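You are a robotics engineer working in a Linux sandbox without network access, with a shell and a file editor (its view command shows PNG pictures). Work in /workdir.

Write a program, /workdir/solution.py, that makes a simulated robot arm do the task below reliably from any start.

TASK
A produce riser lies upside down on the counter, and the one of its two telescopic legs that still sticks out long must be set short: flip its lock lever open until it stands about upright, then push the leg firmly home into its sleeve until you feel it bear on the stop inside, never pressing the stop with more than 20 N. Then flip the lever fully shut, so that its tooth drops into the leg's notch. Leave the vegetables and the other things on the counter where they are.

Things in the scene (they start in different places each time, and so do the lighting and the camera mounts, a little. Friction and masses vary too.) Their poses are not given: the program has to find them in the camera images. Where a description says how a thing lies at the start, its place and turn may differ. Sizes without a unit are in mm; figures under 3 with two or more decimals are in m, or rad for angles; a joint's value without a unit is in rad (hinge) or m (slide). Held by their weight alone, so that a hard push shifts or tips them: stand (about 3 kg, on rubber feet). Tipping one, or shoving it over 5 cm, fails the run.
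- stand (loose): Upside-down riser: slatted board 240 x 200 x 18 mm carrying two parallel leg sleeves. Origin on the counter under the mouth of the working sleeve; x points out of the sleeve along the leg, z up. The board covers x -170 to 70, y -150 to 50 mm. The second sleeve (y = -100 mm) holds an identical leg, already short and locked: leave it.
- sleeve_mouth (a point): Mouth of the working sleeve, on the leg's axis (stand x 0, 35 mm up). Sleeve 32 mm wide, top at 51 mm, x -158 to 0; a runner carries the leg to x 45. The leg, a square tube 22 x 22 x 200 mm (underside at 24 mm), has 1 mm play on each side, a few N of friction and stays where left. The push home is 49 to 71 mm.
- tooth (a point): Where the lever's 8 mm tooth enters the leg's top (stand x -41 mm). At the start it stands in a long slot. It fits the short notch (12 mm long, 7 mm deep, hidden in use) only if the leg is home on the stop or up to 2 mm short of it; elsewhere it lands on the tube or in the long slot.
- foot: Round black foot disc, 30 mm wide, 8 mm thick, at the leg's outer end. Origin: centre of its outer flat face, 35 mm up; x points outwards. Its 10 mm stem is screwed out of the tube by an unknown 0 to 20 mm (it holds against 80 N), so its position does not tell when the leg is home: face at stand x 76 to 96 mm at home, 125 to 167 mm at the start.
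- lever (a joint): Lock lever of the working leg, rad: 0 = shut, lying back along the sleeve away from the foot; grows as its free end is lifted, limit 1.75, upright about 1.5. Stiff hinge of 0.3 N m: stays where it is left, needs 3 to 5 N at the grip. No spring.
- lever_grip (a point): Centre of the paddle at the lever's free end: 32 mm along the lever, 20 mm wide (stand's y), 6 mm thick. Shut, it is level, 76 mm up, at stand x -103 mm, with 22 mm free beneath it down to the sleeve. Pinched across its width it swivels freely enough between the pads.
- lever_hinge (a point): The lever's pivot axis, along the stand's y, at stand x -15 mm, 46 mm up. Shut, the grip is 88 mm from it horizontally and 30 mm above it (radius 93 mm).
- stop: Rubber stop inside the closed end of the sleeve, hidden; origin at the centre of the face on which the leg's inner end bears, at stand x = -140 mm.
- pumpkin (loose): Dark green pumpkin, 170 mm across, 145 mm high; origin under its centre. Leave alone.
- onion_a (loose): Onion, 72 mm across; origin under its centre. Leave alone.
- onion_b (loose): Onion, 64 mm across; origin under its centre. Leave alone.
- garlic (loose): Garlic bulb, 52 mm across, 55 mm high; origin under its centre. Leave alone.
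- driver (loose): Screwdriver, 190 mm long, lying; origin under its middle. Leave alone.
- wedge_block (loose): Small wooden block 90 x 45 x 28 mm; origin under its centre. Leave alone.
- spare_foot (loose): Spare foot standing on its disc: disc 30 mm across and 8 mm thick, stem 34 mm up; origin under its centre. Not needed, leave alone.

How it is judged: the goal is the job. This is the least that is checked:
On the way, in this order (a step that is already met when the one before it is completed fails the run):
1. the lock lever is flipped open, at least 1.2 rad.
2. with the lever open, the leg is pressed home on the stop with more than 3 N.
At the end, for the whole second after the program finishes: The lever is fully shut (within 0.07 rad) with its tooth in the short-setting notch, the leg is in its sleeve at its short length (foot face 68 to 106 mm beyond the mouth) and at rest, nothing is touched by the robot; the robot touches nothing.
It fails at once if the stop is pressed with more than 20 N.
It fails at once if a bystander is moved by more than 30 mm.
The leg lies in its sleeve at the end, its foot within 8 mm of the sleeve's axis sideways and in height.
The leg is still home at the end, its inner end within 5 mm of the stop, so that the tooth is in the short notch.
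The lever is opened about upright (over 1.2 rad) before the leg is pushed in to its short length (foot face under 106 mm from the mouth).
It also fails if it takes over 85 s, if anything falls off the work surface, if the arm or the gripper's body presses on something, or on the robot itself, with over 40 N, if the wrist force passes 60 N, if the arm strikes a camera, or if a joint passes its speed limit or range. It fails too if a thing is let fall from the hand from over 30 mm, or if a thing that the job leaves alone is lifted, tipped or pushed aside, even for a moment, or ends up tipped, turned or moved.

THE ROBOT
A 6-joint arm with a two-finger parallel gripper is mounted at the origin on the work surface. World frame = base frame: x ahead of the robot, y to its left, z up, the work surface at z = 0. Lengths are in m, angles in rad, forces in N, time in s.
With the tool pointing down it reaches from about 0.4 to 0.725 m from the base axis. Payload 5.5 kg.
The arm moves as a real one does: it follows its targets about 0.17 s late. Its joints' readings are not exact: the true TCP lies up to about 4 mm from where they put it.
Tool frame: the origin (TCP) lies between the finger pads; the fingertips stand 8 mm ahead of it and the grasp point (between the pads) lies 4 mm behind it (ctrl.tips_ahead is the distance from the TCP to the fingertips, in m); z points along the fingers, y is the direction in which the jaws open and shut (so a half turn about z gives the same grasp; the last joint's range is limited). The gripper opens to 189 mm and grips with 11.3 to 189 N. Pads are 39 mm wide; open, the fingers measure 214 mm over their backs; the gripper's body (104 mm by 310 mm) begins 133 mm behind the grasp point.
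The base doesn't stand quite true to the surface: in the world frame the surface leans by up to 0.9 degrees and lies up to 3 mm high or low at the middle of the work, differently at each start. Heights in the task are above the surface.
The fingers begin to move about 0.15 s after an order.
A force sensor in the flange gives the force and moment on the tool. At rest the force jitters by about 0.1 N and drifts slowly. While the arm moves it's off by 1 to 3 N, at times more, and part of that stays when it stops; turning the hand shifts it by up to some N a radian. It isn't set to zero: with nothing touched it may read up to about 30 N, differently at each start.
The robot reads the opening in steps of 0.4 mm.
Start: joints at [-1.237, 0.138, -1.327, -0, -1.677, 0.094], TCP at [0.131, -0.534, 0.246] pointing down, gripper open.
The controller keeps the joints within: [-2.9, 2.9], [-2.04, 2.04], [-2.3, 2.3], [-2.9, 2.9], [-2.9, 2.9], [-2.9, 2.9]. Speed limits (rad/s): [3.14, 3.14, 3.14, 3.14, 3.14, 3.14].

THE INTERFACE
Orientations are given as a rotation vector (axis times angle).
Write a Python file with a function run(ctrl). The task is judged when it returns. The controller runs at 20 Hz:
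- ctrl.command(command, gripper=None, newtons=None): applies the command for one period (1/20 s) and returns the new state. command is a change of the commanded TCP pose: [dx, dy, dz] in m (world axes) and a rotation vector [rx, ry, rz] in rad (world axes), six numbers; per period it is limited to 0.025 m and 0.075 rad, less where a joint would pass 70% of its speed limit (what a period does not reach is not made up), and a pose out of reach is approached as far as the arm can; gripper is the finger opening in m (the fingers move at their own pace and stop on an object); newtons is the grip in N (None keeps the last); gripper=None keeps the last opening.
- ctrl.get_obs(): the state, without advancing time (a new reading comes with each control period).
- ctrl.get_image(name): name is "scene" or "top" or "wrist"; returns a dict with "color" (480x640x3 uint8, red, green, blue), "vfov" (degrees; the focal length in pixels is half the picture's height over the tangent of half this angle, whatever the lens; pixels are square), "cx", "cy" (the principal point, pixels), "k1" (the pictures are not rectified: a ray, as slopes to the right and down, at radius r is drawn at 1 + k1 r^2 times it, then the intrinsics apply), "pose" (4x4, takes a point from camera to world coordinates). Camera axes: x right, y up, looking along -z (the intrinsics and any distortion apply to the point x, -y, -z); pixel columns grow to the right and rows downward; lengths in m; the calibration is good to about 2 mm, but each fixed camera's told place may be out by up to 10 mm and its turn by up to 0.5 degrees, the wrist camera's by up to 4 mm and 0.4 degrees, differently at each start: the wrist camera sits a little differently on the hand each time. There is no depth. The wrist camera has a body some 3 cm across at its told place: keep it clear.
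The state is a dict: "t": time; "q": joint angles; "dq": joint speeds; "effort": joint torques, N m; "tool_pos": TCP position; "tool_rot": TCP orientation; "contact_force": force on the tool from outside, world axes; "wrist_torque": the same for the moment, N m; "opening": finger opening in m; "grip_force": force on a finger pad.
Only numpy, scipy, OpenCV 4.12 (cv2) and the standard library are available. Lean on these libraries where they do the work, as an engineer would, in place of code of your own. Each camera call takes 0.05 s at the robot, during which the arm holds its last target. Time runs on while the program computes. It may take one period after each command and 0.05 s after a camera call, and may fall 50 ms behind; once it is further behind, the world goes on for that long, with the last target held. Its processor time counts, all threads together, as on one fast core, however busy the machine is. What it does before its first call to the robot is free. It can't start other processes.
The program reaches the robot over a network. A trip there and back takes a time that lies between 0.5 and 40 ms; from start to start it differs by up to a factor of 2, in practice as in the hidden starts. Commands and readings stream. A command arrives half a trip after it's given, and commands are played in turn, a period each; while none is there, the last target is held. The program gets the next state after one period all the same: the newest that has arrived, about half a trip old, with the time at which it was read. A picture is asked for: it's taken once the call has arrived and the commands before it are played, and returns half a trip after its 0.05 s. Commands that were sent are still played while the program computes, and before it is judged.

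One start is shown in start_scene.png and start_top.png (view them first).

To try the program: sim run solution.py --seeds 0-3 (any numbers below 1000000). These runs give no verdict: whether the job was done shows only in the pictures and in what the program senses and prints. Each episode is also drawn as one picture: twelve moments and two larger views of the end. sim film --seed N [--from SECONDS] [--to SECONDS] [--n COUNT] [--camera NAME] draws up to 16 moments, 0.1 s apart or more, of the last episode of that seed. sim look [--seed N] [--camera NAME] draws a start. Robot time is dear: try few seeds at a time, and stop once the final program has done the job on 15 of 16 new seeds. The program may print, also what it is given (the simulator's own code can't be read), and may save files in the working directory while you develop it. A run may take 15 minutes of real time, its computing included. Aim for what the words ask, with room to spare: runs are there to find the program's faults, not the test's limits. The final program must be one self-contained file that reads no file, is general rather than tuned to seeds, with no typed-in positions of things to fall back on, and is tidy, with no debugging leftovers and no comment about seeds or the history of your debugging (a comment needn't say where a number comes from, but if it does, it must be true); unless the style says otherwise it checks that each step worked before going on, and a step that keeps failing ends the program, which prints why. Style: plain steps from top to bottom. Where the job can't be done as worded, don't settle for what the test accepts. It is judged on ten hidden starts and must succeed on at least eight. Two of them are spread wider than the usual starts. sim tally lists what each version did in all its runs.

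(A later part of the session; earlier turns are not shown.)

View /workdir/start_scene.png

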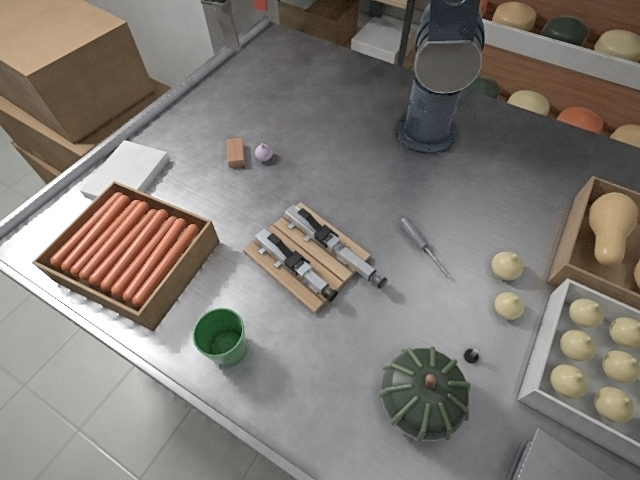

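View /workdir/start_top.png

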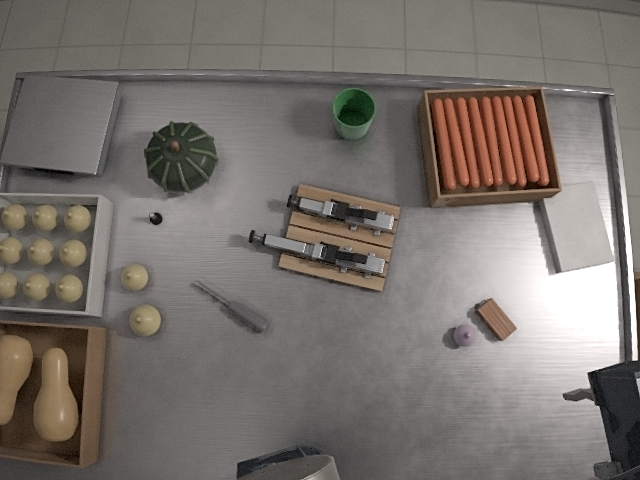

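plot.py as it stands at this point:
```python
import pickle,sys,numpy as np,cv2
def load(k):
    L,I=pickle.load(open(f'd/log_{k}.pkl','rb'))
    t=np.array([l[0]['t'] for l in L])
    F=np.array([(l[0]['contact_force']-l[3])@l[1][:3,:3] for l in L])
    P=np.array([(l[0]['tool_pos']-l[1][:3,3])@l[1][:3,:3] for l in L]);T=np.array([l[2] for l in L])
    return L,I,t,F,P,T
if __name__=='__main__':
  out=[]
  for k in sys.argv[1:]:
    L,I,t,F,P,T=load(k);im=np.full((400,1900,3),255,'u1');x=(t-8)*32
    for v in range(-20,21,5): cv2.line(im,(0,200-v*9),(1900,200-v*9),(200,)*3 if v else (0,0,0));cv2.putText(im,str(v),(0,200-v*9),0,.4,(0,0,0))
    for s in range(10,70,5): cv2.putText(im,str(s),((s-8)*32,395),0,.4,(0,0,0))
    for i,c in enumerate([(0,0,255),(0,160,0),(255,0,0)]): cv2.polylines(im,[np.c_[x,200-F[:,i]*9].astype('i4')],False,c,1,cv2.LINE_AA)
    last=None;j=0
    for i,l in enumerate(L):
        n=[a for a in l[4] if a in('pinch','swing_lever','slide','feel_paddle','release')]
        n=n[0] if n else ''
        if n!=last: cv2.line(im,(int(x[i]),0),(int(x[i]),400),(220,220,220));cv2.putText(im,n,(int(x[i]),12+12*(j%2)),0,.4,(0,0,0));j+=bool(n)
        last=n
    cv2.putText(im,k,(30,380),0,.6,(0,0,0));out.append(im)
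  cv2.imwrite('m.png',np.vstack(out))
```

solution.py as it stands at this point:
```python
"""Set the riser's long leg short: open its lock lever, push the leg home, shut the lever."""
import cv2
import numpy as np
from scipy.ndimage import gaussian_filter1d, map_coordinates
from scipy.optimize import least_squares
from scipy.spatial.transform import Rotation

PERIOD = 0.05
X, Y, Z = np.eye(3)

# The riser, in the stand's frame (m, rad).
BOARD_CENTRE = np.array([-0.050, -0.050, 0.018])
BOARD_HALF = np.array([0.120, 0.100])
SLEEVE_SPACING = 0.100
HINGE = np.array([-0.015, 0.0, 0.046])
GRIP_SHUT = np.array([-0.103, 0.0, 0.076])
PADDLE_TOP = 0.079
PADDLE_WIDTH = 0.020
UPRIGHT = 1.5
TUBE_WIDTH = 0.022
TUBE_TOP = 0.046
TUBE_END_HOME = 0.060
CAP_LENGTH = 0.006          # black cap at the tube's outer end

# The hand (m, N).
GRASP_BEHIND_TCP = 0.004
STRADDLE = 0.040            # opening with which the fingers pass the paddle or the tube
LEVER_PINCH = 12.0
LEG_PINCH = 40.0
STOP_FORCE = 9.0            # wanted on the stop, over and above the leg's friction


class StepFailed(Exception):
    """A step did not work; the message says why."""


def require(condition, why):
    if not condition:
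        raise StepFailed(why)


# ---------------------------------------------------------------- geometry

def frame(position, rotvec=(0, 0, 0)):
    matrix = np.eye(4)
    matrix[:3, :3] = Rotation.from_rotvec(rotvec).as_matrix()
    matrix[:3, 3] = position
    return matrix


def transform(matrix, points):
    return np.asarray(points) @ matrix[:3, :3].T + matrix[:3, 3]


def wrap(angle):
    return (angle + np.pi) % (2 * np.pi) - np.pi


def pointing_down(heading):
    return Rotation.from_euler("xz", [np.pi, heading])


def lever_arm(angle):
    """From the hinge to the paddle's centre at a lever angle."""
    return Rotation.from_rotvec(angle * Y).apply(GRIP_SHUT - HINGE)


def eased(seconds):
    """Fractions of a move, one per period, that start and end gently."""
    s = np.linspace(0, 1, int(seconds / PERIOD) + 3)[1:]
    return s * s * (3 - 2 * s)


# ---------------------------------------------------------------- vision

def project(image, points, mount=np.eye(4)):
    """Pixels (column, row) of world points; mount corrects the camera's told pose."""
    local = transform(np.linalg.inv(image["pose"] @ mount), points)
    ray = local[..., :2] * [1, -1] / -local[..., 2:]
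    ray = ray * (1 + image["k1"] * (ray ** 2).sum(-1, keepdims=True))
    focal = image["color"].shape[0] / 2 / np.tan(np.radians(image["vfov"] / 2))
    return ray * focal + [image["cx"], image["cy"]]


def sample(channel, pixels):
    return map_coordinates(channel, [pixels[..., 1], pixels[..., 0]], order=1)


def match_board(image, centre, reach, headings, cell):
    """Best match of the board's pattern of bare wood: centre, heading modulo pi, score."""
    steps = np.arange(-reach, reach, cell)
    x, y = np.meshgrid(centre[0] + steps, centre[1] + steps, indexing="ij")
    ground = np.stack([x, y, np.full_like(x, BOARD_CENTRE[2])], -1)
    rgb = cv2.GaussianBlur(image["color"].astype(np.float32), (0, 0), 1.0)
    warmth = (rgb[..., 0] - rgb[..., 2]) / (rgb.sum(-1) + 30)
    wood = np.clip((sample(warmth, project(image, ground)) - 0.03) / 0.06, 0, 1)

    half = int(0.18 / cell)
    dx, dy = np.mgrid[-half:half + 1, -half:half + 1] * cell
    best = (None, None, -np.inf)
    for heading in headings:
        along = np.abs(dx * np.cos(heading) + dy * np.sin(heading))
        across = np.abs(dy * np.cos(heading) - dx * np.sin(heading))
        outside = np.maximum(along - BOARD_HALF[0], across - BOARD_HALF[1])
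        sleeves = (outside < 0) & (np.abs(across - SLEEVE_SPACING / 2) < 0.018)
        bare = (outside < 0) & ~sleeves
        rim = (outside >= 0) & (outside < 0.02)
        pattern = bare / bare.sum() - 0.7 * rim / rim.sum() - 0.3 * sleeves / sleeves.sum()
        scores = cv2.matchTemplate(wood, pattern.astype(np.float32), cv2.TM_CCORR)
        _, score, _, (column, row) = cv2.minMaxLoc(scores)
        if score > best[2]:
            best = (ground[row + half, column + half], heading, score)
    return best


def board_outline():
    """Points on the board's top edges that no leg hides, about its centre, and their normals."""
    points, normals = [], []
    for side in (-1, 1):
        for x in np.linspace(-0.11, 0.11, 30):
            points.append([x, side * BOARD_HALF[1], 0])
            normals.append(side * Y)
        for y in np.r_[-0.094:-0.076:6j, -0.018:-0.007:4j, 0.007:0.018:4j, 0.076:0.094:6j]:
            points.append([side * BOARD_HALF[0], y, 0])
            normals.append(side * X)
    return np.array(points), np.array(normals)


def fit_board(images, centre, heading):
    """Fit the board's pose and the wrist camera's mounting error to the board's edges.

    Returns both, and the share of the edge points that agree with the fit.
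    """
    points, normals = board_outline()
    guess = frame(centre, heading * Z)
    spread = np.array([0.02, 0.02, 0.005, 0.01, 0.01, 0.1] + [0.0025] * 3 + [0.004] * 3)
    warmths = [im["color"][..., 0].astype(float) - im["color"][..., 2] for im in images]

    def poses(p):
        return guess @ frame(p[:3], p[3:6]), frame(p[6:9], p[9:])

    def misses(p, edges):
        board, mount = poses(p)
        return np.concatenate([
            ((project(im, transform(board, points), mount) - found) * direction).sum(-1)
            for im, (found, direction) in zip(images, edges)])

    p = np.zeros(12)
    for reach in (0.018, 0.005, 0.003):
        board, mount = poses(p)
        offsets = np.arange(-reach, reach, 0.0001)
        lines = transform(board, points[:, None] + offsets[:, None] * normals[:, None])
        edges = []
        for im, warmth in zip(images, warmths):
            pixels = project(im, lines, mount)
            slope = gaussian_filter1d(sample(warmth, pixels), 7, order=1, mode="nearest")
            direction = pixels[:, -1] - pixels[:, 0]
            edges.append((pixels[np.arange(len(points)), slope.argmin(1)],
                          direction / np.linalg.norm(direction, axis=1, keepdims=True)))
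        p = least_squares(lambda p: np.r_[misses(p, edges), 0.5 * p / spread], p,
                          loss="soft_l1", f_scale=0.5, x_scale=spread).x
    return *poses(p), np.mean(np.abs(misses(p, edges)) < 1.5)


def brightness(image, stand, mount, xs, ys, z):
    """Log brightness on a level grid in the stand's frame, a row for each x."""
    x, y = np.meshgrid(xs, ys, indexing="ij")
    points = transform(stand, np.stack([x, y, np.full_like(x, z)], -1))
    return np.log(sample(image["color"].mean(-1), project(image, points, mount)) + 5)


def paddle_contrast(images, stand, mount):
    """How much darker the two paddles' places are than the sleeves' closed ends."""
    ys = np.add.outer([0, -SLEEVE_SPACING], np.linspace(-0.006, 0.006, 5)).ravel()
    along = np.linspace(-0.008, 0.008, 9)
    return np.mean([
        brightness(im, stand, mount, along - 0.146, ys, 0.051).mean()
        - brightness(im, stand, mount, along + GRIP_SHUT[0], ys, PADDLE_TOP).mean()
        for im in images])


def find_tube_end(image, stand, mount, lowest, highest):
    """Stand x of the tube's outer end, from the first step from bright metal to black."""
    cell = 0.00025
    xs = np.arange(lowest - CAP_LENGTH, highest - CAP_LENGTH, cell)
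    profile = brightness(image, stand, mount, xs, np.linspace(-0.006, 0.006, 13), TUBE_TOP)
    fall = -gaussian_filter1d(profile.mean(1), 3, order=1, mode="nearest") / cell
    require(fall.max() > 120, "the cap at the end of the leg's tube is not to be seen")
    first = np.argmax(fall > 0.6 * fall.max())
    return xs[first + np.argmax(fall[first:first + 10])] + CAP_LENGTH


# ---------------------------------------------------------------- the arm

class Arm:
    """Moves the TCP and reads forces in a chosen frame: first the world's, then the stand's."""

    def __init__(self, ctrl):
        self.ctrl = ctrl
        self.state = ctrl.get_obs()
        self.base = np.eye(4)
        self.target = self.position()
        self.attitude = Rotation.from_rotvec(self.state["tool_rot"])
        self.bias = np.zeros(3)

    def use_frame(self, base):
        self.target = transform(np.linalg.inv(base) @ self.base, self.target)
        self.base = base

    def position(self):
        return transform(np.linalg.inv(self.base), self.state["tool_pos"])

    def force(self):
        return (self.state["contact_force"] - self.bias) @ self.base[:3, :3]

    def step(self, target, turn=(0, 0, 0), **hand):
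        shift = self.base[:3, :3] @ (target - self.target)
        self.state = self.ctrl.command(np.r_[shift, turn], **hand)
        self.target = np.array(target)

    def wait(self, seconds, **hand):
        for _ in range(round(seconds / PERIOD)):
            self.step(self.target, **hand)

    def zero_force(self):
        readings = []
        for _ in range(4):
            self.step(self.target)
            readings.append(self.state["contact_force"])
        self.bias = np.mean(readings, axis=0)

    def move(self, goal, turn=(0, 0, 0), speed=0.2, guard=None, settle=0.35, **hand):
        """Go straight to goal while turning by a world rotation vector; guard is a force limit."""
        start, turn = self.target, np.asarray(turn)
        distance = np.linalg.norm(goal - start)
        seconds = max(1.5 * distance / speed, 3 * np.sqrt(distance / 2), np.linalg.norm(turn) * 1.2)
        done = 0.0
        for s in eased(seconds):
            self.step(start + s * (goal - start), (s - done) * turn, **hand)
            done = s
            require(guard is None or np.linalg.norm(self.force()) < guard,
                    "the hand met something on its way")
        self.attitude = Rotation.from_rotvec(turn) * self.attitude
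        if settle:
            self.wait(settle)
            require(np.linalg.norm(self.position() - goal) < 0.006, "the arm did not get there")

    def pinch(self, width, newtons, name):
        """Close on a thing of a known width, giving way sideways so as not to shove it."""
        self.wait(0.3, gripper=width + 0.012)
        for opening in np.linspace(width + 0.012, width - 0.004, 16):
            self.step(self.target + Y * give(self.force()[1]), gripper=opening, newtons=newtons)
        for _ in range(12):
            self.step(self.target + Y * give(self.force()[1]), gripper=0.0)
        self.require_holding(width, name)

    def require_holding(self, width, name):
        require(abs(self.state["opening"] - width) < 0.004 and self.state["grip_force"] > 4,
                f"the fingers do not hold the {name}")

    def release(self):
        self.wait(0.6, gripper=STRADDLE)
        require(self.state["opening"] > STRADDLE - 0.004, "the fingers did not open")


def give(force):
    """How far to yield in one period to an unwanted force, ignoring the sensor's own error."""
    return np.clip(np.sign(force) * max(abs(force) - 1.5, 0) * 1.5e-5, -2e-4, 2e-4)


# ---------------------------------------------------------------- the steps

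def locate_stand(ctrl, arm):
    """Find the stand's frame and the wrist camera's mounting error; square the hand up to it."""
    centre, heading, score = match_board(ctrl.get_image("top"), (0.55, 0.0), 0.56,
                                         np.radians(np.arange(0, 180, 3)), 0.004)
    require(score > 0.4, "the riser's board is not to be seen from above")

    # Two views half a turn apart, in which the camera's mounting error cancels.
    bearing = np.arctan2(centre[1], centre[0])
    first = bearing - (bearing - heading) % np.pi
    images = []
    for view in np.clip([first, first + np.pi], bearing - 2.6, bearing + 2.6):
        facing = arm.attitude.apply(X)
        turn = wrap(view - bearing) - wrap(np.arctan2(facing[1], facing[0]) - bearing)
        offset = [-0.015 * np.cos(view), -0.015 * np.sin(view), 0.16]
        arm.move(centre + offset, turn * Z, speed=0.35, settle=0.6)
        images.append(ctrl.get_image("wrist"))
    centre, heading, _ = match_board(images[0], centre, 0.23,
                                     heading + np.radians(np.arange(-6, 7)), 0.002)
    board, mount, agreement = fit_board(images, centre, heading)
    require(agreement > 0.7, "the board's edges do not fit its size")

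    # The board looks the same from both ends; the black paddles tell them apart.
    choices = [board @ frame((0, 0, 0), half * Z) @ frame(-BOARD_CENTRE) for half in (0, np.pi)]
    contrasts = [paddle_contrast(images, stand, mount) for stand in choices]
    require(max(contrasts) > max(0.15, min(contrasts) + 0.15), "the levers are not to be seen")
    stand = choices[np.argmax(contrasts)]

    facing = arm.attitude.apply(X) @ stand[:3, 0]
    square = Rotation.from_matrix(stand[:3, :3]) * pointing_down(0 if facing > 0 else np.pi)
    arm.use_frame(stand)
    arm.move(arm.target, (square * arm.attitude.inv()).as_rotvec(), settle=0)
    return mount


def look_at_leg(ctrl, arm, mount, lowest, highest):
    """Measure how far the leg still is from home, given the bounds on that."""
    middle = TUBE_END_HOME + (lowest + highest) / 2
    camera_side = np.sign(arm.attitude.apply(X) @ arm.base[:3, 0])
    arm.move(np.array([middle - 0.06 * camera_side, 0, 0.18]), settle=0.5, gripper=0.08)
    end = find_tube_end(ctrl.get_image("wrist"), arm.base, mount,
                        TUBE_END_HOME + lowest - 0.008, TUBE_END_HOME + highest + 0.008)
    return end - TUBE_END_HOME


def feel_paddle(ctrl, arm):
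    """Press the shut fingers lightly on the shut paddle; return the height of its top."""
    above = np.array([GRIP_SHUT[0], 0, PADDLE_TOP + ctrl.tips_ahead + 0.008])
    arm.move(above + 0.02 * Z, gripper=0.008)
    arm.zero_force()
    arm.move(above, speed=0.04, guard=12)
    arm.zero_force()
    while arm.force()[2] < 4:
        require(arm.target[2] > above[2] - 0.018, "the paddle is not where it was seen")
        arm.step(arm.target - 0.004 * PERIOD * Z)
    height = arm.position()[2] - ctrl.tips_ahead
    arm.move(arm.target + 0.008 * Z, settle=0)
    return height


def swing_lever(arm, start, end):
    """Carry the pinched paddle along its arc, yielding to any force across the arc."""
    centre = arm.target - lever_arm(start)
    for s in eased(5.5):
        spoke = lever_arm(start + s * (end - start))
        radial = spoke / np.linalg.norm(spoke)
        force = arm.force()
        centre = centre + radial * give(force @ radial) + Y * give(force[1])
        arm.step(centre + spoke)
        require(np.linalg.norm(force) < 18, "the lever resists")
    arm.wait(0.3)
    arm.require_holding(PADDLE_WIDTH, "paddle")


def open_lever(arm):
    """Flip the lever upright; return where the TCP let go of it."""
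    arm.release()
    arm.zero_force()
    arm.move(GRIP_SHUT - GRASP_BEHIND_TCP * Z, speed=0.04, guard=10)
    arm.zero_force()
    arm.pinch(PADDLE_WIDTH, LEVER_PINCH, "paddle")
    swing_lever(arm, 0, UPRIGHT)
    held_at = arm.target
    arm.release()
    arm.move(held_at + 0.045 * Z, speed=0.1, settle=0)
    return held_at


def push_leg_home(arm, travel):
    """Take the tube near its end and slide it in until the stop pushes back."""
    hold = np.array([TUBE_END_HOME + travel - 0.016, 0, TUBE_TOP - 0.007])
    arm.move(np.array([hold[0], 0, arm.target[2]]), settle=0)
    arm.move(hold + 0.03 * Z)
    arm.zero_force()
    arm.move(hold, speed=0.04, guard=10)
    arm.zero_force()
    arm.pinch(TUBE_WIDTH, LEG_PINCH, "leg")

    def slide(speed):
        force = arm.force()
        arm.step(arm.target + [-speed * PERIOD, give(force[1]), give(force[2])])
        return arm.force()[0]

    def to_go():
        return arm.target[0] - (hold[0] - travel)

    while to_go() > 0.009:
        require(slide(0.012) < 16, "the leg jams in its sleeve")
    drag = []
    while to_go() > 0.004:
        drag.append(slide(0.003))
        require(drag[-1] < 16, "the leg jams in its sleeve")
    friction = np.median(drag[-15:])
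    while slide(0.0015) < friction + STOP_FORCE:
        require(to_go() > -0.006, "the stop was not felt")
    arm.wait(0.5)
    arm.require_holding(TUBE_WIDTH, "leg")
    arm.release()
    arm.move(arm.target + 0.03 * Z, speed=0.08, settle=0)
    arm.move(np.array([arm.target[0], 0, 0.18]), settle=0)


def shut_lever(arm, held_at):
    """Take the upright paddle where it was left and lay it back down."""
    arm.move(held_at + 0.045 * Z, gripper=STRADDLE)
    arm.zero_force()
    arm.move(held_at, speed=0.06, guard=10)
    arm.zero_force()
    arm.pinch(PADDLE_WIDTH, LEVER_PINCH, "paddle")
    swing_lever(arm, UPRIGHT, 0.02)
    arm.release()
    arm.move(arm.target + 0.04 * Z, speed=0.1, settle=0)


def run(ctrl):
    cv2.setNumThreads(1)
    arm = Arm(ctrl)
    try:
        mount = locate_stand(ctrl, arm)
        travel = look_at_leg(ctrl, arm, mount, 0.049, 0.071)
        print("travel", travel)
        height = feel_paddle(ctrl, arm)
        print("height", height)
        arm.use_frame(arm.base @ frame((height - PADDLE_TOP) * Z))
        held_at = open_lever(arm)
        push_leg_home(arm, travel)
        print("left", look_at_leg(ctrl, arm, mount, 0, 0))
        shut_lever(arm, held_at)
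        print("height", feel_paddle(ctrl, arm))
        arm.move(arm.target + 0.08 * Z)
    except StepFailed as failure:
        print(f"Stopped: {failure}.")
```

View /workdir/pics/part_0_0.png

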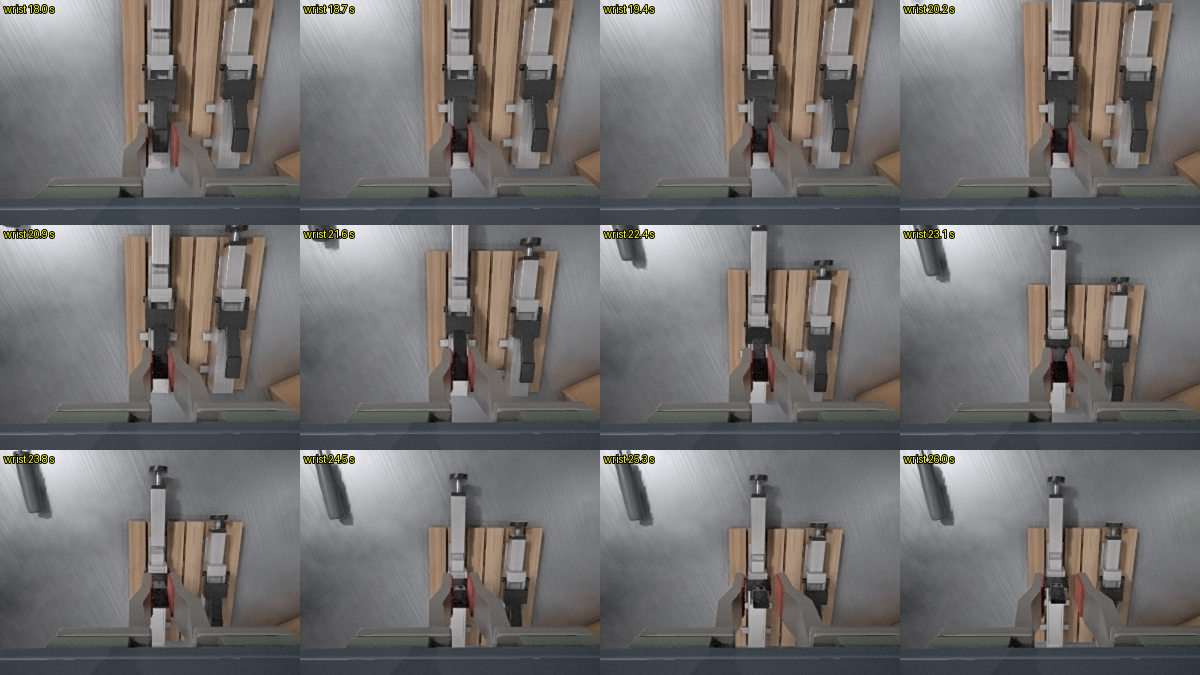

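```bash
cd /workdir; cat > jt.py <<'E'
from plot import *
from scipy.optimize import fsolve
from scipy.spatial.transform import Rotation as R
L,I,t,F,P,T=load(sys.argv[1])
q=np.array([l[0]['q'] for l in L]);W=np.array([l[0]['tool_pos'] for l in L]);Z=R.from_rotvec([l[0]['tool_rot'] for l in L]).apply([0,0,1])
def A(q2,q3): return np.array([np.sin(q2),np.cos(q2),np.sin(q2-q3),np.cos(q2-q3),1+0*q2]).T
rr=np.cos(q[:,0])*W[:,0]+np.sin(q[:,0])*W[:,1];zr=np.cos(q[:,0])*Z[:,0]+np.sin(q[:,0])*Z[:,1]
s2,c2,s3,c3,o=A(q[:,1],q[:,2]).T
M=np.r_[np.c_[s2,s3,0*o,zr],np.c_[c2,c3,o,Z[:,2]]];k=np.linalg.lstsq(M,np.r_[rr,W[:,2]],rcond=None)[0];print(k,np.std(M@k-np.r_[rr,W[:,2]]))
TW=np.array([l[1][:3,:3]@l[2]+l[1][:3,3] for l in L])-k[3]*np.median(Z[t>12],0)
qt=[]
for w in TW:
    r=np.hypot(*w[:2]);f=lambda x:[k[0]*np.sin(x[0])+k[1]*np.sin(x[0]-x[1])-r,k[0]*np.cos(x[0])+k[1]*np.cos(x[0]-x[1])+k[2]-w[2]]
    qt.append(np.r_[np.arctan2(w[1],w[0]),fsolve(f,[.1,-1.5])])
qt=np.array(qt);qd=np.array([np.interp(t-.2,t,qt[:,i]) for i in range(3)]).T
e=(qd-q[:,:3])*1e3;v=np.gradient(qd,t,axis=0);eff=np.array([l[0]['effort'] for l in L])
im=np.full((1200,1900,3),255,'u1');x=(t-8)*32
for j in range(3):
  y0=200+400*j
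  for a in range(-15,16,5): cv2.line(im,(0,y0-a*12),(1900,y0-a*12),(200,)*3 if a else (0,0,0));cv2.putText(im,str(a),(0,y0-a*12),0,.4,(0,0,0))
  for s,c in((e[:,j],(0,0,255)),(np.clip(v[:,j]*200,-15,15),(255,0,0)),((eff[:,j]-np.median(eff[:,j]))/2,(0,160,0))): cv2.polylines(im,[np.c_[x,y0-s*12].astype('i4')],False,c,1,cv2.LINE_AA)
for s in range(10,70,5): cv2.putText(im,str(s),((s-8)*32,395),0,.4,(0,0,0))
cv2.imwrite('m.png',im)
E
python3 jt.py 323373
```

View /workdir/m.png

```text
[0.37223276 0.49936317 0.28544033 0.46083557] 0.00014063771419227643
```

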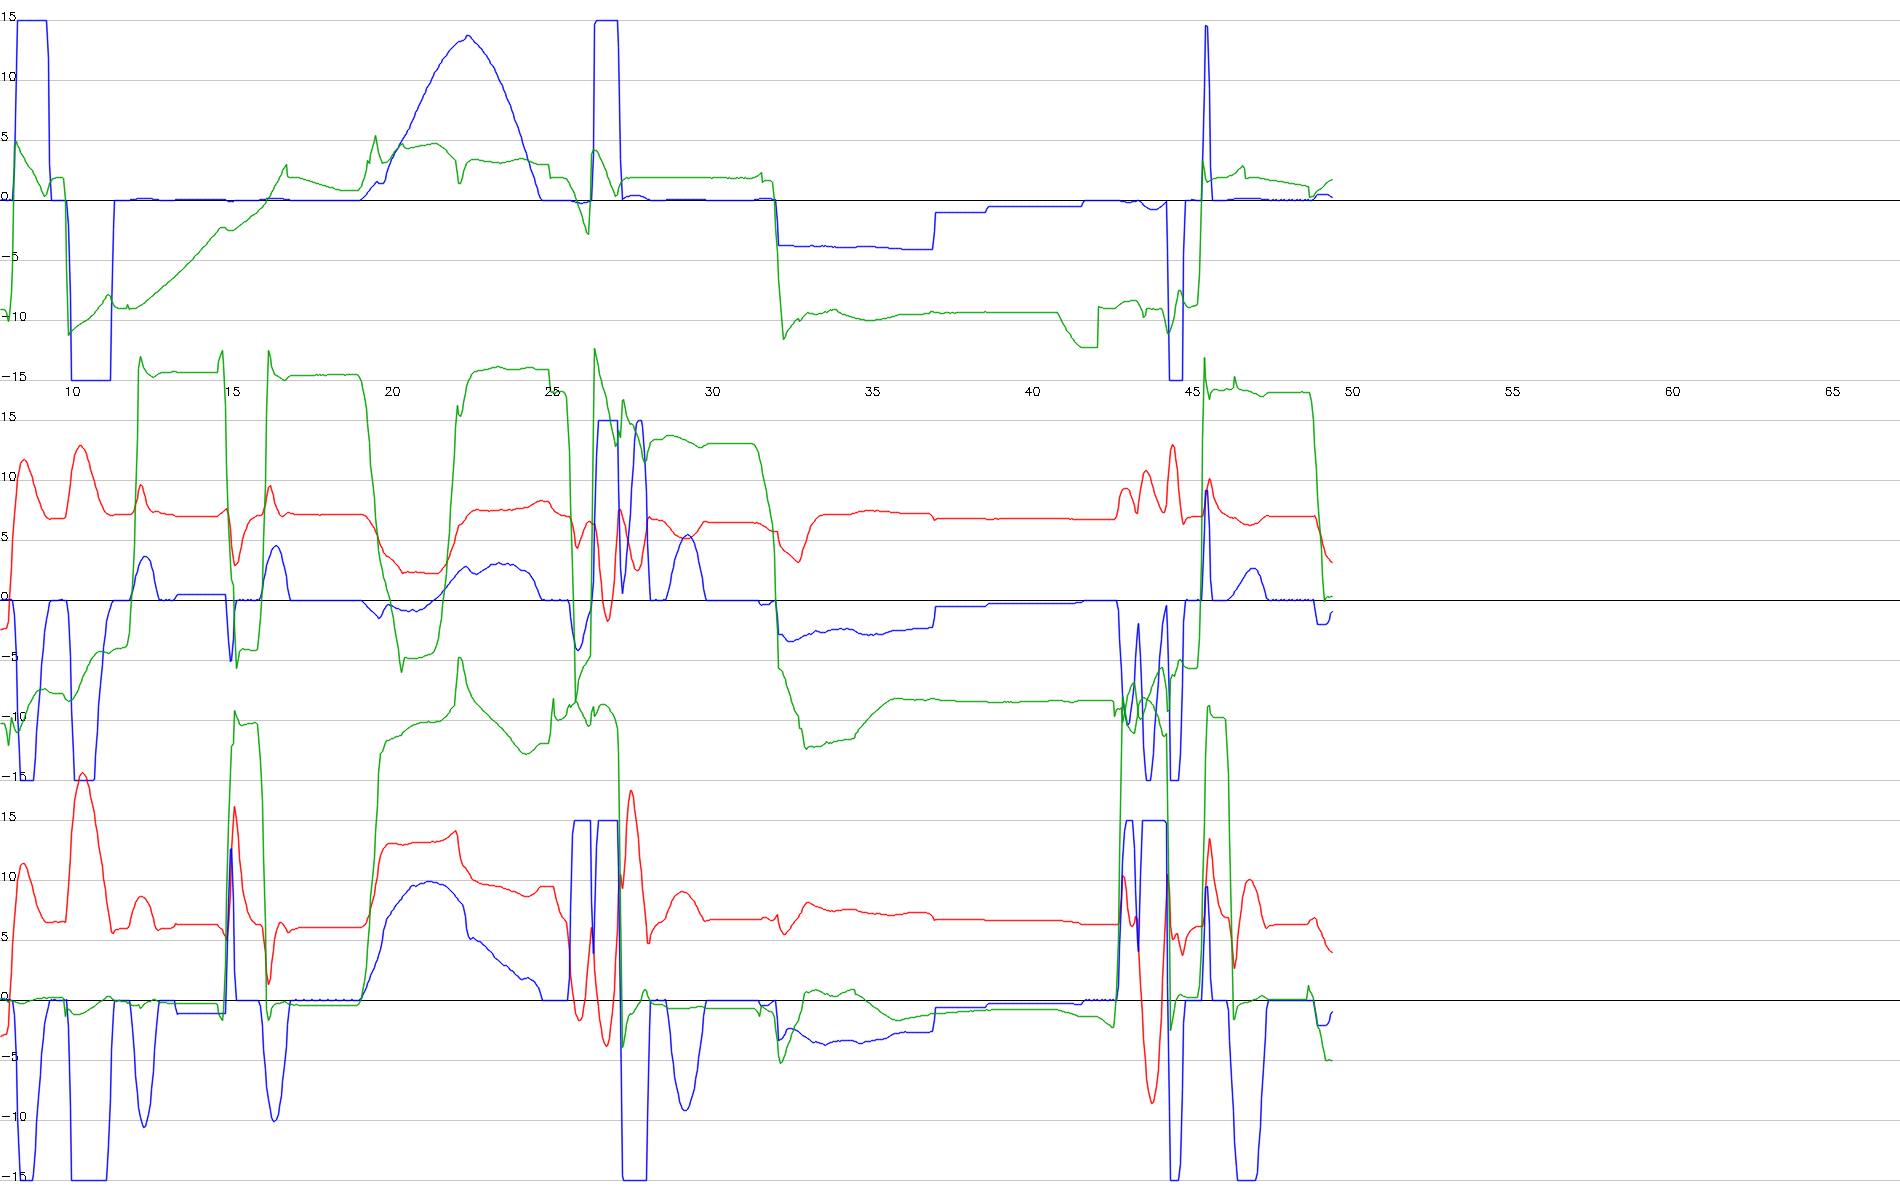

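```bash
cd /workdir; python3 - <<'E'
s=open('solution.py').read()
head=s[:s.index('# ---------------------------------------------------------------- the arm')]
head=head.replace('''STRADDLE = 0.040            # opening with which the fingers pass the paddle or the tube
LEVER_PINCH = 12.0
LEG_PINCH = 40.0
STOP_FORCE = 9.0            # wanted on the stop, over and above the leg's friction
''','''CLEAR_HEIGHT = 0.175        # TCP height at which the fingers pass over the upright lever
STRADDLE = 0.036            # opening with which the fingers pass the paddle or the tube
LEVER_PINCH = 12.0
LEG_PINCH = 40.0
PADDLE_PRESS = 8.0          # more than the hinge needs, so it presses the lever fully shut
STOP_FORCE = 8.0            # wanted on the stop, over and above the leg's friction
PUSH_LIMIT = 14.0           # push at which the hand halts, whatever the friction
''').replace("TUBE_END_HOME = 0.060\n","TUBE_END_HOME = 0.060\nLONGEST_PUSH = 0.071\n")
head=head.replace('''def find_tube_end(image, stand, mount, lowest, highest):''','''def find_tube_end(image, stand, mount):''').replace(
"xs = np.arange(lowest - CAP_LENGTH, highest - CAP_LENGTH, cell)","xs = TUBE_END_HOME - CAP_LENGTH + np.arange(-0.008, LONGEST_PUSH + 0.008, cell)")
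body='''# ---------------------------------------------------------------- the arm

def give(force):
    """How far to yield in one period to an unwanted force, ignoring the sensor's own error."""
    excess = np.sign(force) * np.maximum(np.abs(force) - 1.5, 0)
    return np.clip(1.4e-5 * excess, -2e-4, 2e-4)


class Arm:
    """Moves the TCP and reads forces in a chosen frame: first the world's, then the stand's."""

    def __init__(self, ctrl):
        self.ctrl = ctrl
        self.state = ctrl.get_obs()
        self.base = np.eye(4)
        self.target = self.position()
        self.attitude = Rotation.from_rotvec(self.state["tool_rot"])
        self.bias = np.zeros(3)

    def use_frame(self, base):
        self.target = transform(np.linalg.inv(base) @ self.base, self.target)
        self.base = base

    def position(self):
        return transform(np.linalg.inv(self.base), self.state["tool_pos"])

    def force(self):
        return (self.state["contact_force"] - self.bias) @ self.base[:3, :3]

    def step(self, target, turn=(0, 0, 0), **hand):
        shift = self.base[:3, :3] @ (target - self.target)
        self.state = self.ctrl.command(np.r_[shift, turn], **hand)
        self.target = np.array(target)

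    def wait(self, seconds, **hand):
        for _ in range(round(seconds / PERIOD)):
            self.step(self.target, **hand)

    def zero_force(self):
        readings = []
        for _ in range(4):
            self.step(self.target)
            readings.append(self.state["contact_force"])
        self.bias = np.mean(readings, axis=0)

    def move(self, goal, turn=(0, 0, 0), speed=0.25, guard=None, settle=0.35, **hand):
        """Go straight to goal while turning by a world rotation vector; guard is a force limit."""
        start, goal, turn = self.target, np.asarray(goal), np.asarray(turn)
        distance = np.linalg.norm(goal - start)
        seconds = max(1.5 * distance / speed, 2 * np.sqrt(distance), 1.1 * np.linalg.norm(turn))
        done = 0.0
        for s in eased(seconds):
            self.step(start + s * (goal - start), (s - done) * turn, **hand)
            done = s
            require(guard is None or np.linalg.norm(self.force()) < guard,
                    "the hand met something on its way")
        self.attitude = Rotation.from_rotvec(turn) * self.attitude
        if settle:
            self.wait(settle)
            require(np.linalg.norm(self.position() - goal) < 0.006, "the arm did not get there")

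    def rise(self, height, settle=0.0):
        self.move([*self.target[:2], max(height, self.target[2])], settle=settle)

    def grasp(self, point, onward, width, newtons, name):
        """Come down astride a thing of a known width and close on it without shoving it.

        The joints stick when they reverse, so the last millimetres are a run-up along
        onward, the direction in which the thing is to be moved.
        """
        run_up = point - 0.003 * onward
        self.move(run_up + 0.04 * Z, gripper=STRADDLE)
        self.zero_force()
        self.move(run_up, speed=0.05, guard=10, settle=0)
        self.wait(0.2)
        self.move(point, speed=0.01, guard=10, settle=0.45, gripper=width + 0.009)
        self.zero_force()
        for opening in np.r_[np.linspace(width + 0.009, width - 0.003, 12), np.zeros(9)]:
            self.step(self.target + give(self.force()), gripper=opening, newtons=newtons)
        self.require_holding(width, name)

    def require_holding(self, width, name):
        require(abs(self.state["opening"] - width) < 0.004 and self.state["grip_force"] > 4,
                f"the fingers do not hold the {name}")

    def release(self):
        self.wait(0.5, gripper=STRADDLE)
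        require(self.state["opening"] > STRADDLE - 0.004, "the fingers did not open")


# ---------------------------------------------------------------- the steps

class Job:
    """The steps of the job, and what they have found out so far."""

    def __init__(self, ctrl):
        self.ctrl = ctrl
        self.arm = Arm(ctrl)
        self.seen_stand = None      # the stand's frame as the wrist camera sees it
        self.mount = None           # the wrist camera's mounting error
        self.lever_angle = 0.0

    def locate_stand(self):
        """Find the stand and square the hand up to it."""
        arm = self.arm
        centre, heading, score = match_board(self.ctrl.get_image("top"), (0.55, 0.0), 0.56,
                                             np.radians(np.arange(0, 180, 3)), 0.004)
        require(score > 0.4, "the riser's board is not to be seen from above")

        # Two views half a turn apart, in which the camera's mounting error cancels.
        bearing = np.arctan2(centre[1], centre[0])
        first = bearing - (bearing - heading) % np.pi
        images = []
        for view in np.clip([first, first + np.pi], bearing - 2.6, bearing + 2.6):
            facing = arm.attitude.apply(X)
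            turn = view - bearing - wrap(np.arctan2(facing[1], facing[0]) - bearing)
            offset = [-0.015 * np.cos(view), -0.015 * np.sin(view), 0.16]
            arm.move(centre + offset, turn * Z, speed=0.4, settle=0.6)
            images.append(self.ctrl.get_image("wrist"))
        centre, heading, _ = match_board(images[0], centre, 0.23,
                                         heading + np.radians(np.arange(-6, 7)), 0.002)
        board, self.mount, agreement = fit_board(images, centre, heading)
        require(agreement > 0.7, "the board's edges do not fit its size")

        # The board looks the same from both ends; the black paddles tell them apart.
        choices = [board @ frame(np.zeros(3), a * Z) @ frame(-BOARD_CENTRE) for a in (0, np.pi)]
        contrasts = [paddle_contrast(images, stand, self.mount) for stand in choices]
        require(max(contrasts) > max(0.15, min(contrasts) + 0.15), "the levers are not to be seen")
        self.seen_stand = choices[np.argmax(contrasts)]

        axes = self.seen_stand[:3, :3]
        towards_foot = arm.attitude.apply(X) @ axes[:, 0] > 0
        square = Rotation.from_matrix(axes) * pointing_down(0 if towards_foot else np.pi)
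        arm.use_frame(self.seen_stand)
        arm.move(arm.target, (square * arm.attitude.inv()).as_rotvec(), settle=0)

    def feel_paddle(self):
        """Press the fingertips on the lowered paddle; return how far above shut it stays."""
        arm = self.arm
        shut = np.array([GRIP_SHUT[0], 0, PADDLE_TOP + self.ctrl.tips_ahead])
        arm.move(shut + 0.025 * Z, gripper=0.006)
        arm.zero_force()
        arm.move(shut + 0.007 * Z, speed=0.04, guard=14, settle=0)
        while arm.force()[2] < PADDLE_PRESS:
            require(arm.target[2] > shut[2] - 0.010, "the paddle is not where it was seen")
            arm.step(arm.target - 0.004 * PERIOD * Z)
        height = arm.position()[2] - shut[2]
        arm.rise(shut[2] + 0.025)
        return height

    def gauge_height(self):
        """Correct the stand's height, which the camera only gives to some millimetres."""
        height = self.feel_paddle()
        require(abs(height) < 0.008, "the paddle is not at the height of a shut lever")
        self.arm.use_frame(self.arm.base @ frame(height * Z))

    def turn_lever(self, goal):
        """Pinch the paddle and carry it along its arc, yielding to forces across the arc."""
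        arm, start = self.arm, self.lever_angle
        hinge = HINGE - GRASP_BEHIND_TCP * Z
        onward = np.sign(goal - start) * np.cross(Y, unit(lever_arm(start)))
        arm.grasp(hinge + lever_arm(start), onward, PADDLE_WIDTH, LEVER_PINCH, "paddle")
        centre = arm.target - lever_arm(start)
        for s in eased(4.0 * abs(goal - start)):
            spoke, force = lever_arm(start + s * (goal - start)), arm.force()
            centre = centre + unit(spoke) * give(force @ unit(spoke)) + Y * give(force[1])
            arm.step(centre + spoke)
            self.lever_angle = lever_angle_at(arm.position() - hinge)
            require(np.linalg.norm(force) < 25, "the lever resists")
        arm.wait(0.3)
        arm.require_holding(PADDLE_WIDTH, "paddle")
        self.lever_angle = lever_angle_at(arm.position() - hinge)
        require(abs(self.lever_angle - goal) < 0.1, "the lever did not go all the way")
        arm.release()
        arm.rise(arm.target[2] + 0.042)

    def open_lever(self):
        self.turn_lever(UPRIGHT)

    def look_at_leg(self, near):
        """How far the leg is from home, seen with the camera over stand x = near."""
        arm = self.arm
        camera_side = np.sign(arm.attitude.apply(X) @ arm.base[:3, 0])
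        arm.rise(CLEAR_HEIGHT)
        arm.move([near - 0.07 * camera_side, 0, CLEAR_HEIGHT], settle=0.5, gripper=0.08)
        end = find_tube_end(self.ctrl.get_image("wrist"), self.seen_stand, self.mount)
        return end - TUBE_END_HOME

    def push_leg_home(self):
        """Take the tube near its end and slide it in, ever slower, until the stop pushes back."""
        arm = self.arm
        travel = self.look_at_leg(TUBE_END_HOME + LONGEST_PUSH)
        home = np.array([TUBE_END_HOME - 0.016, 0, TUBE_TOP - 0.007])
        arm.move([home[0] + travel, 0, CLEAR_HEIGHT], settle=0, gripper=STRADDLE)
        arm.grasp(home + travel * X, -X, TUBE_WIDTH, LEG_PINCH, "leg")

        drag, limit = [0.0], PUSH_LIMIT
        while arm.force()[0] < limit:
            force, to_go = arm.force(), arm.target[0] - home[0]
            require(to_go > -0.007, "the stop was not felt")
            if to_go > 0.003:
                drag.append(force[0])
            else:
                limit = min(max(np.median(drag[-20:]), 0) + STOP_FORCE, PUSH_LIMIT)
            speed = np.interp(to_go, [0.003, 0.007, 0.014], [0.0015, 0.003, 0.012])
            arm.step(arm.target + [-speed * PERIOD, give(force[1]), give(force[2])])
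        require(arm.position()[0] - home[0] < 0.005, "the leg jams short of the stop")
        arm.wait(0.5)
        arm.require_holding(TUBE_WIDTH, "leg")
        require(arm.force()[0] > limit - 3, "the leg does not bear on the stop")
        arm.release()
        left = self.look_at_leg(TUBE_END_HOME)
        print("travel", travel, "left", left, "limit", limit)
        require(abs(left) < 0.004, "the leg is not home")

    def shut_lever(self):
        """Lay the lever down, then press it: it only goes flat with its tooth in the notch."""
        if self.lever_angle > 0.15:
            self.turn_lever(0.03)
        h = self.feel_paddle()
        print("final", h)
        require(abs(h) < 0.003, "the lever does not lie fully shut")

    def withdraw(self):
        self.arm.wait(0.5, gripper=max(STRADDLE, self.arm.state["opening"]))
        self.arm.rise(CLEAR_HEIGHT)
        self.arm.wait(0.3)


def run(ctrl):
    cv2.setNumThreads(1)
    job = Job(ctrl)
    steps = [(job.locate_stand, 1), (job.gauge_height, 2), (job.open_lever, 2),
             (job.push_leg_home, 2), (job.shut_lever, 2)]
    for step, tries in steps:
        for _ in range(tries):
            try:
                step()
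                break
            except StepFailed as failure:
                print(f"{step.__name__}: {failure}.")
                job.withdraw()
        else:
            print("Stopped: the job is not done.")
            return
    job.withdraw()
    print("Done: the leg is home and its lever is shut.")
'''
head=head.replace('''def eased(seconds):''','''def lever_angle_at(spoke):
    """The lever angle at which the paddle lies along spoke from the hinge."""
    shut = GRIP_SHUT - HINGE
    return np.arctan2(spoke[2], -spoke[0]) - np.arctan2(shut[2], -shut[0])


def eased(seconds):''').replace('''def wrap(angle):''','''def unit(vector):
    return vector / np.linalg.norm(vector)


def wrap(angle):''')
open('solution.py','w').write(head+body)
p=open('plot.py').read().replace("('pinch','swing_lever','slide','feel_paddle','release')","('grasp','turn_lever','push_leg_home','look_at_leg','feel_paddle','release')").replace('*32','*28')
open('plot.py','w').write(p)
E
cat solution.py wrap.txt > dev.py; sim run dev.py --seeds 0-1
```

```text
seed 0: ran (61.28 s, 0.09 s of it while the program computed)
  peaks (forces smoothed over 0.04 s; joint_speed as a share of its limit): {'wrist_N': 14.5, 'joint_speed': 0.43}
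  printed:
    travel 0.06750000000000006 left 0.0005000000000000074 limit 9.256489870241046
    final 3.0910807643586e-05
    Done: the leg is home and its lever is shut.
    log 323373
seed 1: ran (61.02 s, 0.07 s of it while the program computed)
  peaks (forces smoothed over 0.04 s; joint_speed as a share of its limit): {'wrist_N': 15.15, 'joint_speed': 0.43}
  printed:
    travel 0.05525000000000006 left -0.000999999999999994 limit 9.753110817576855
    final 3.68652188467572e-05
    Done: the leg is home and its lever is shut.
    log 323373
seed 0 drawn, picture: /workdir/pics/film_5_0.png
seed 1 drawn, picture: /workdir/pics/film_5_1.png
2 run
```

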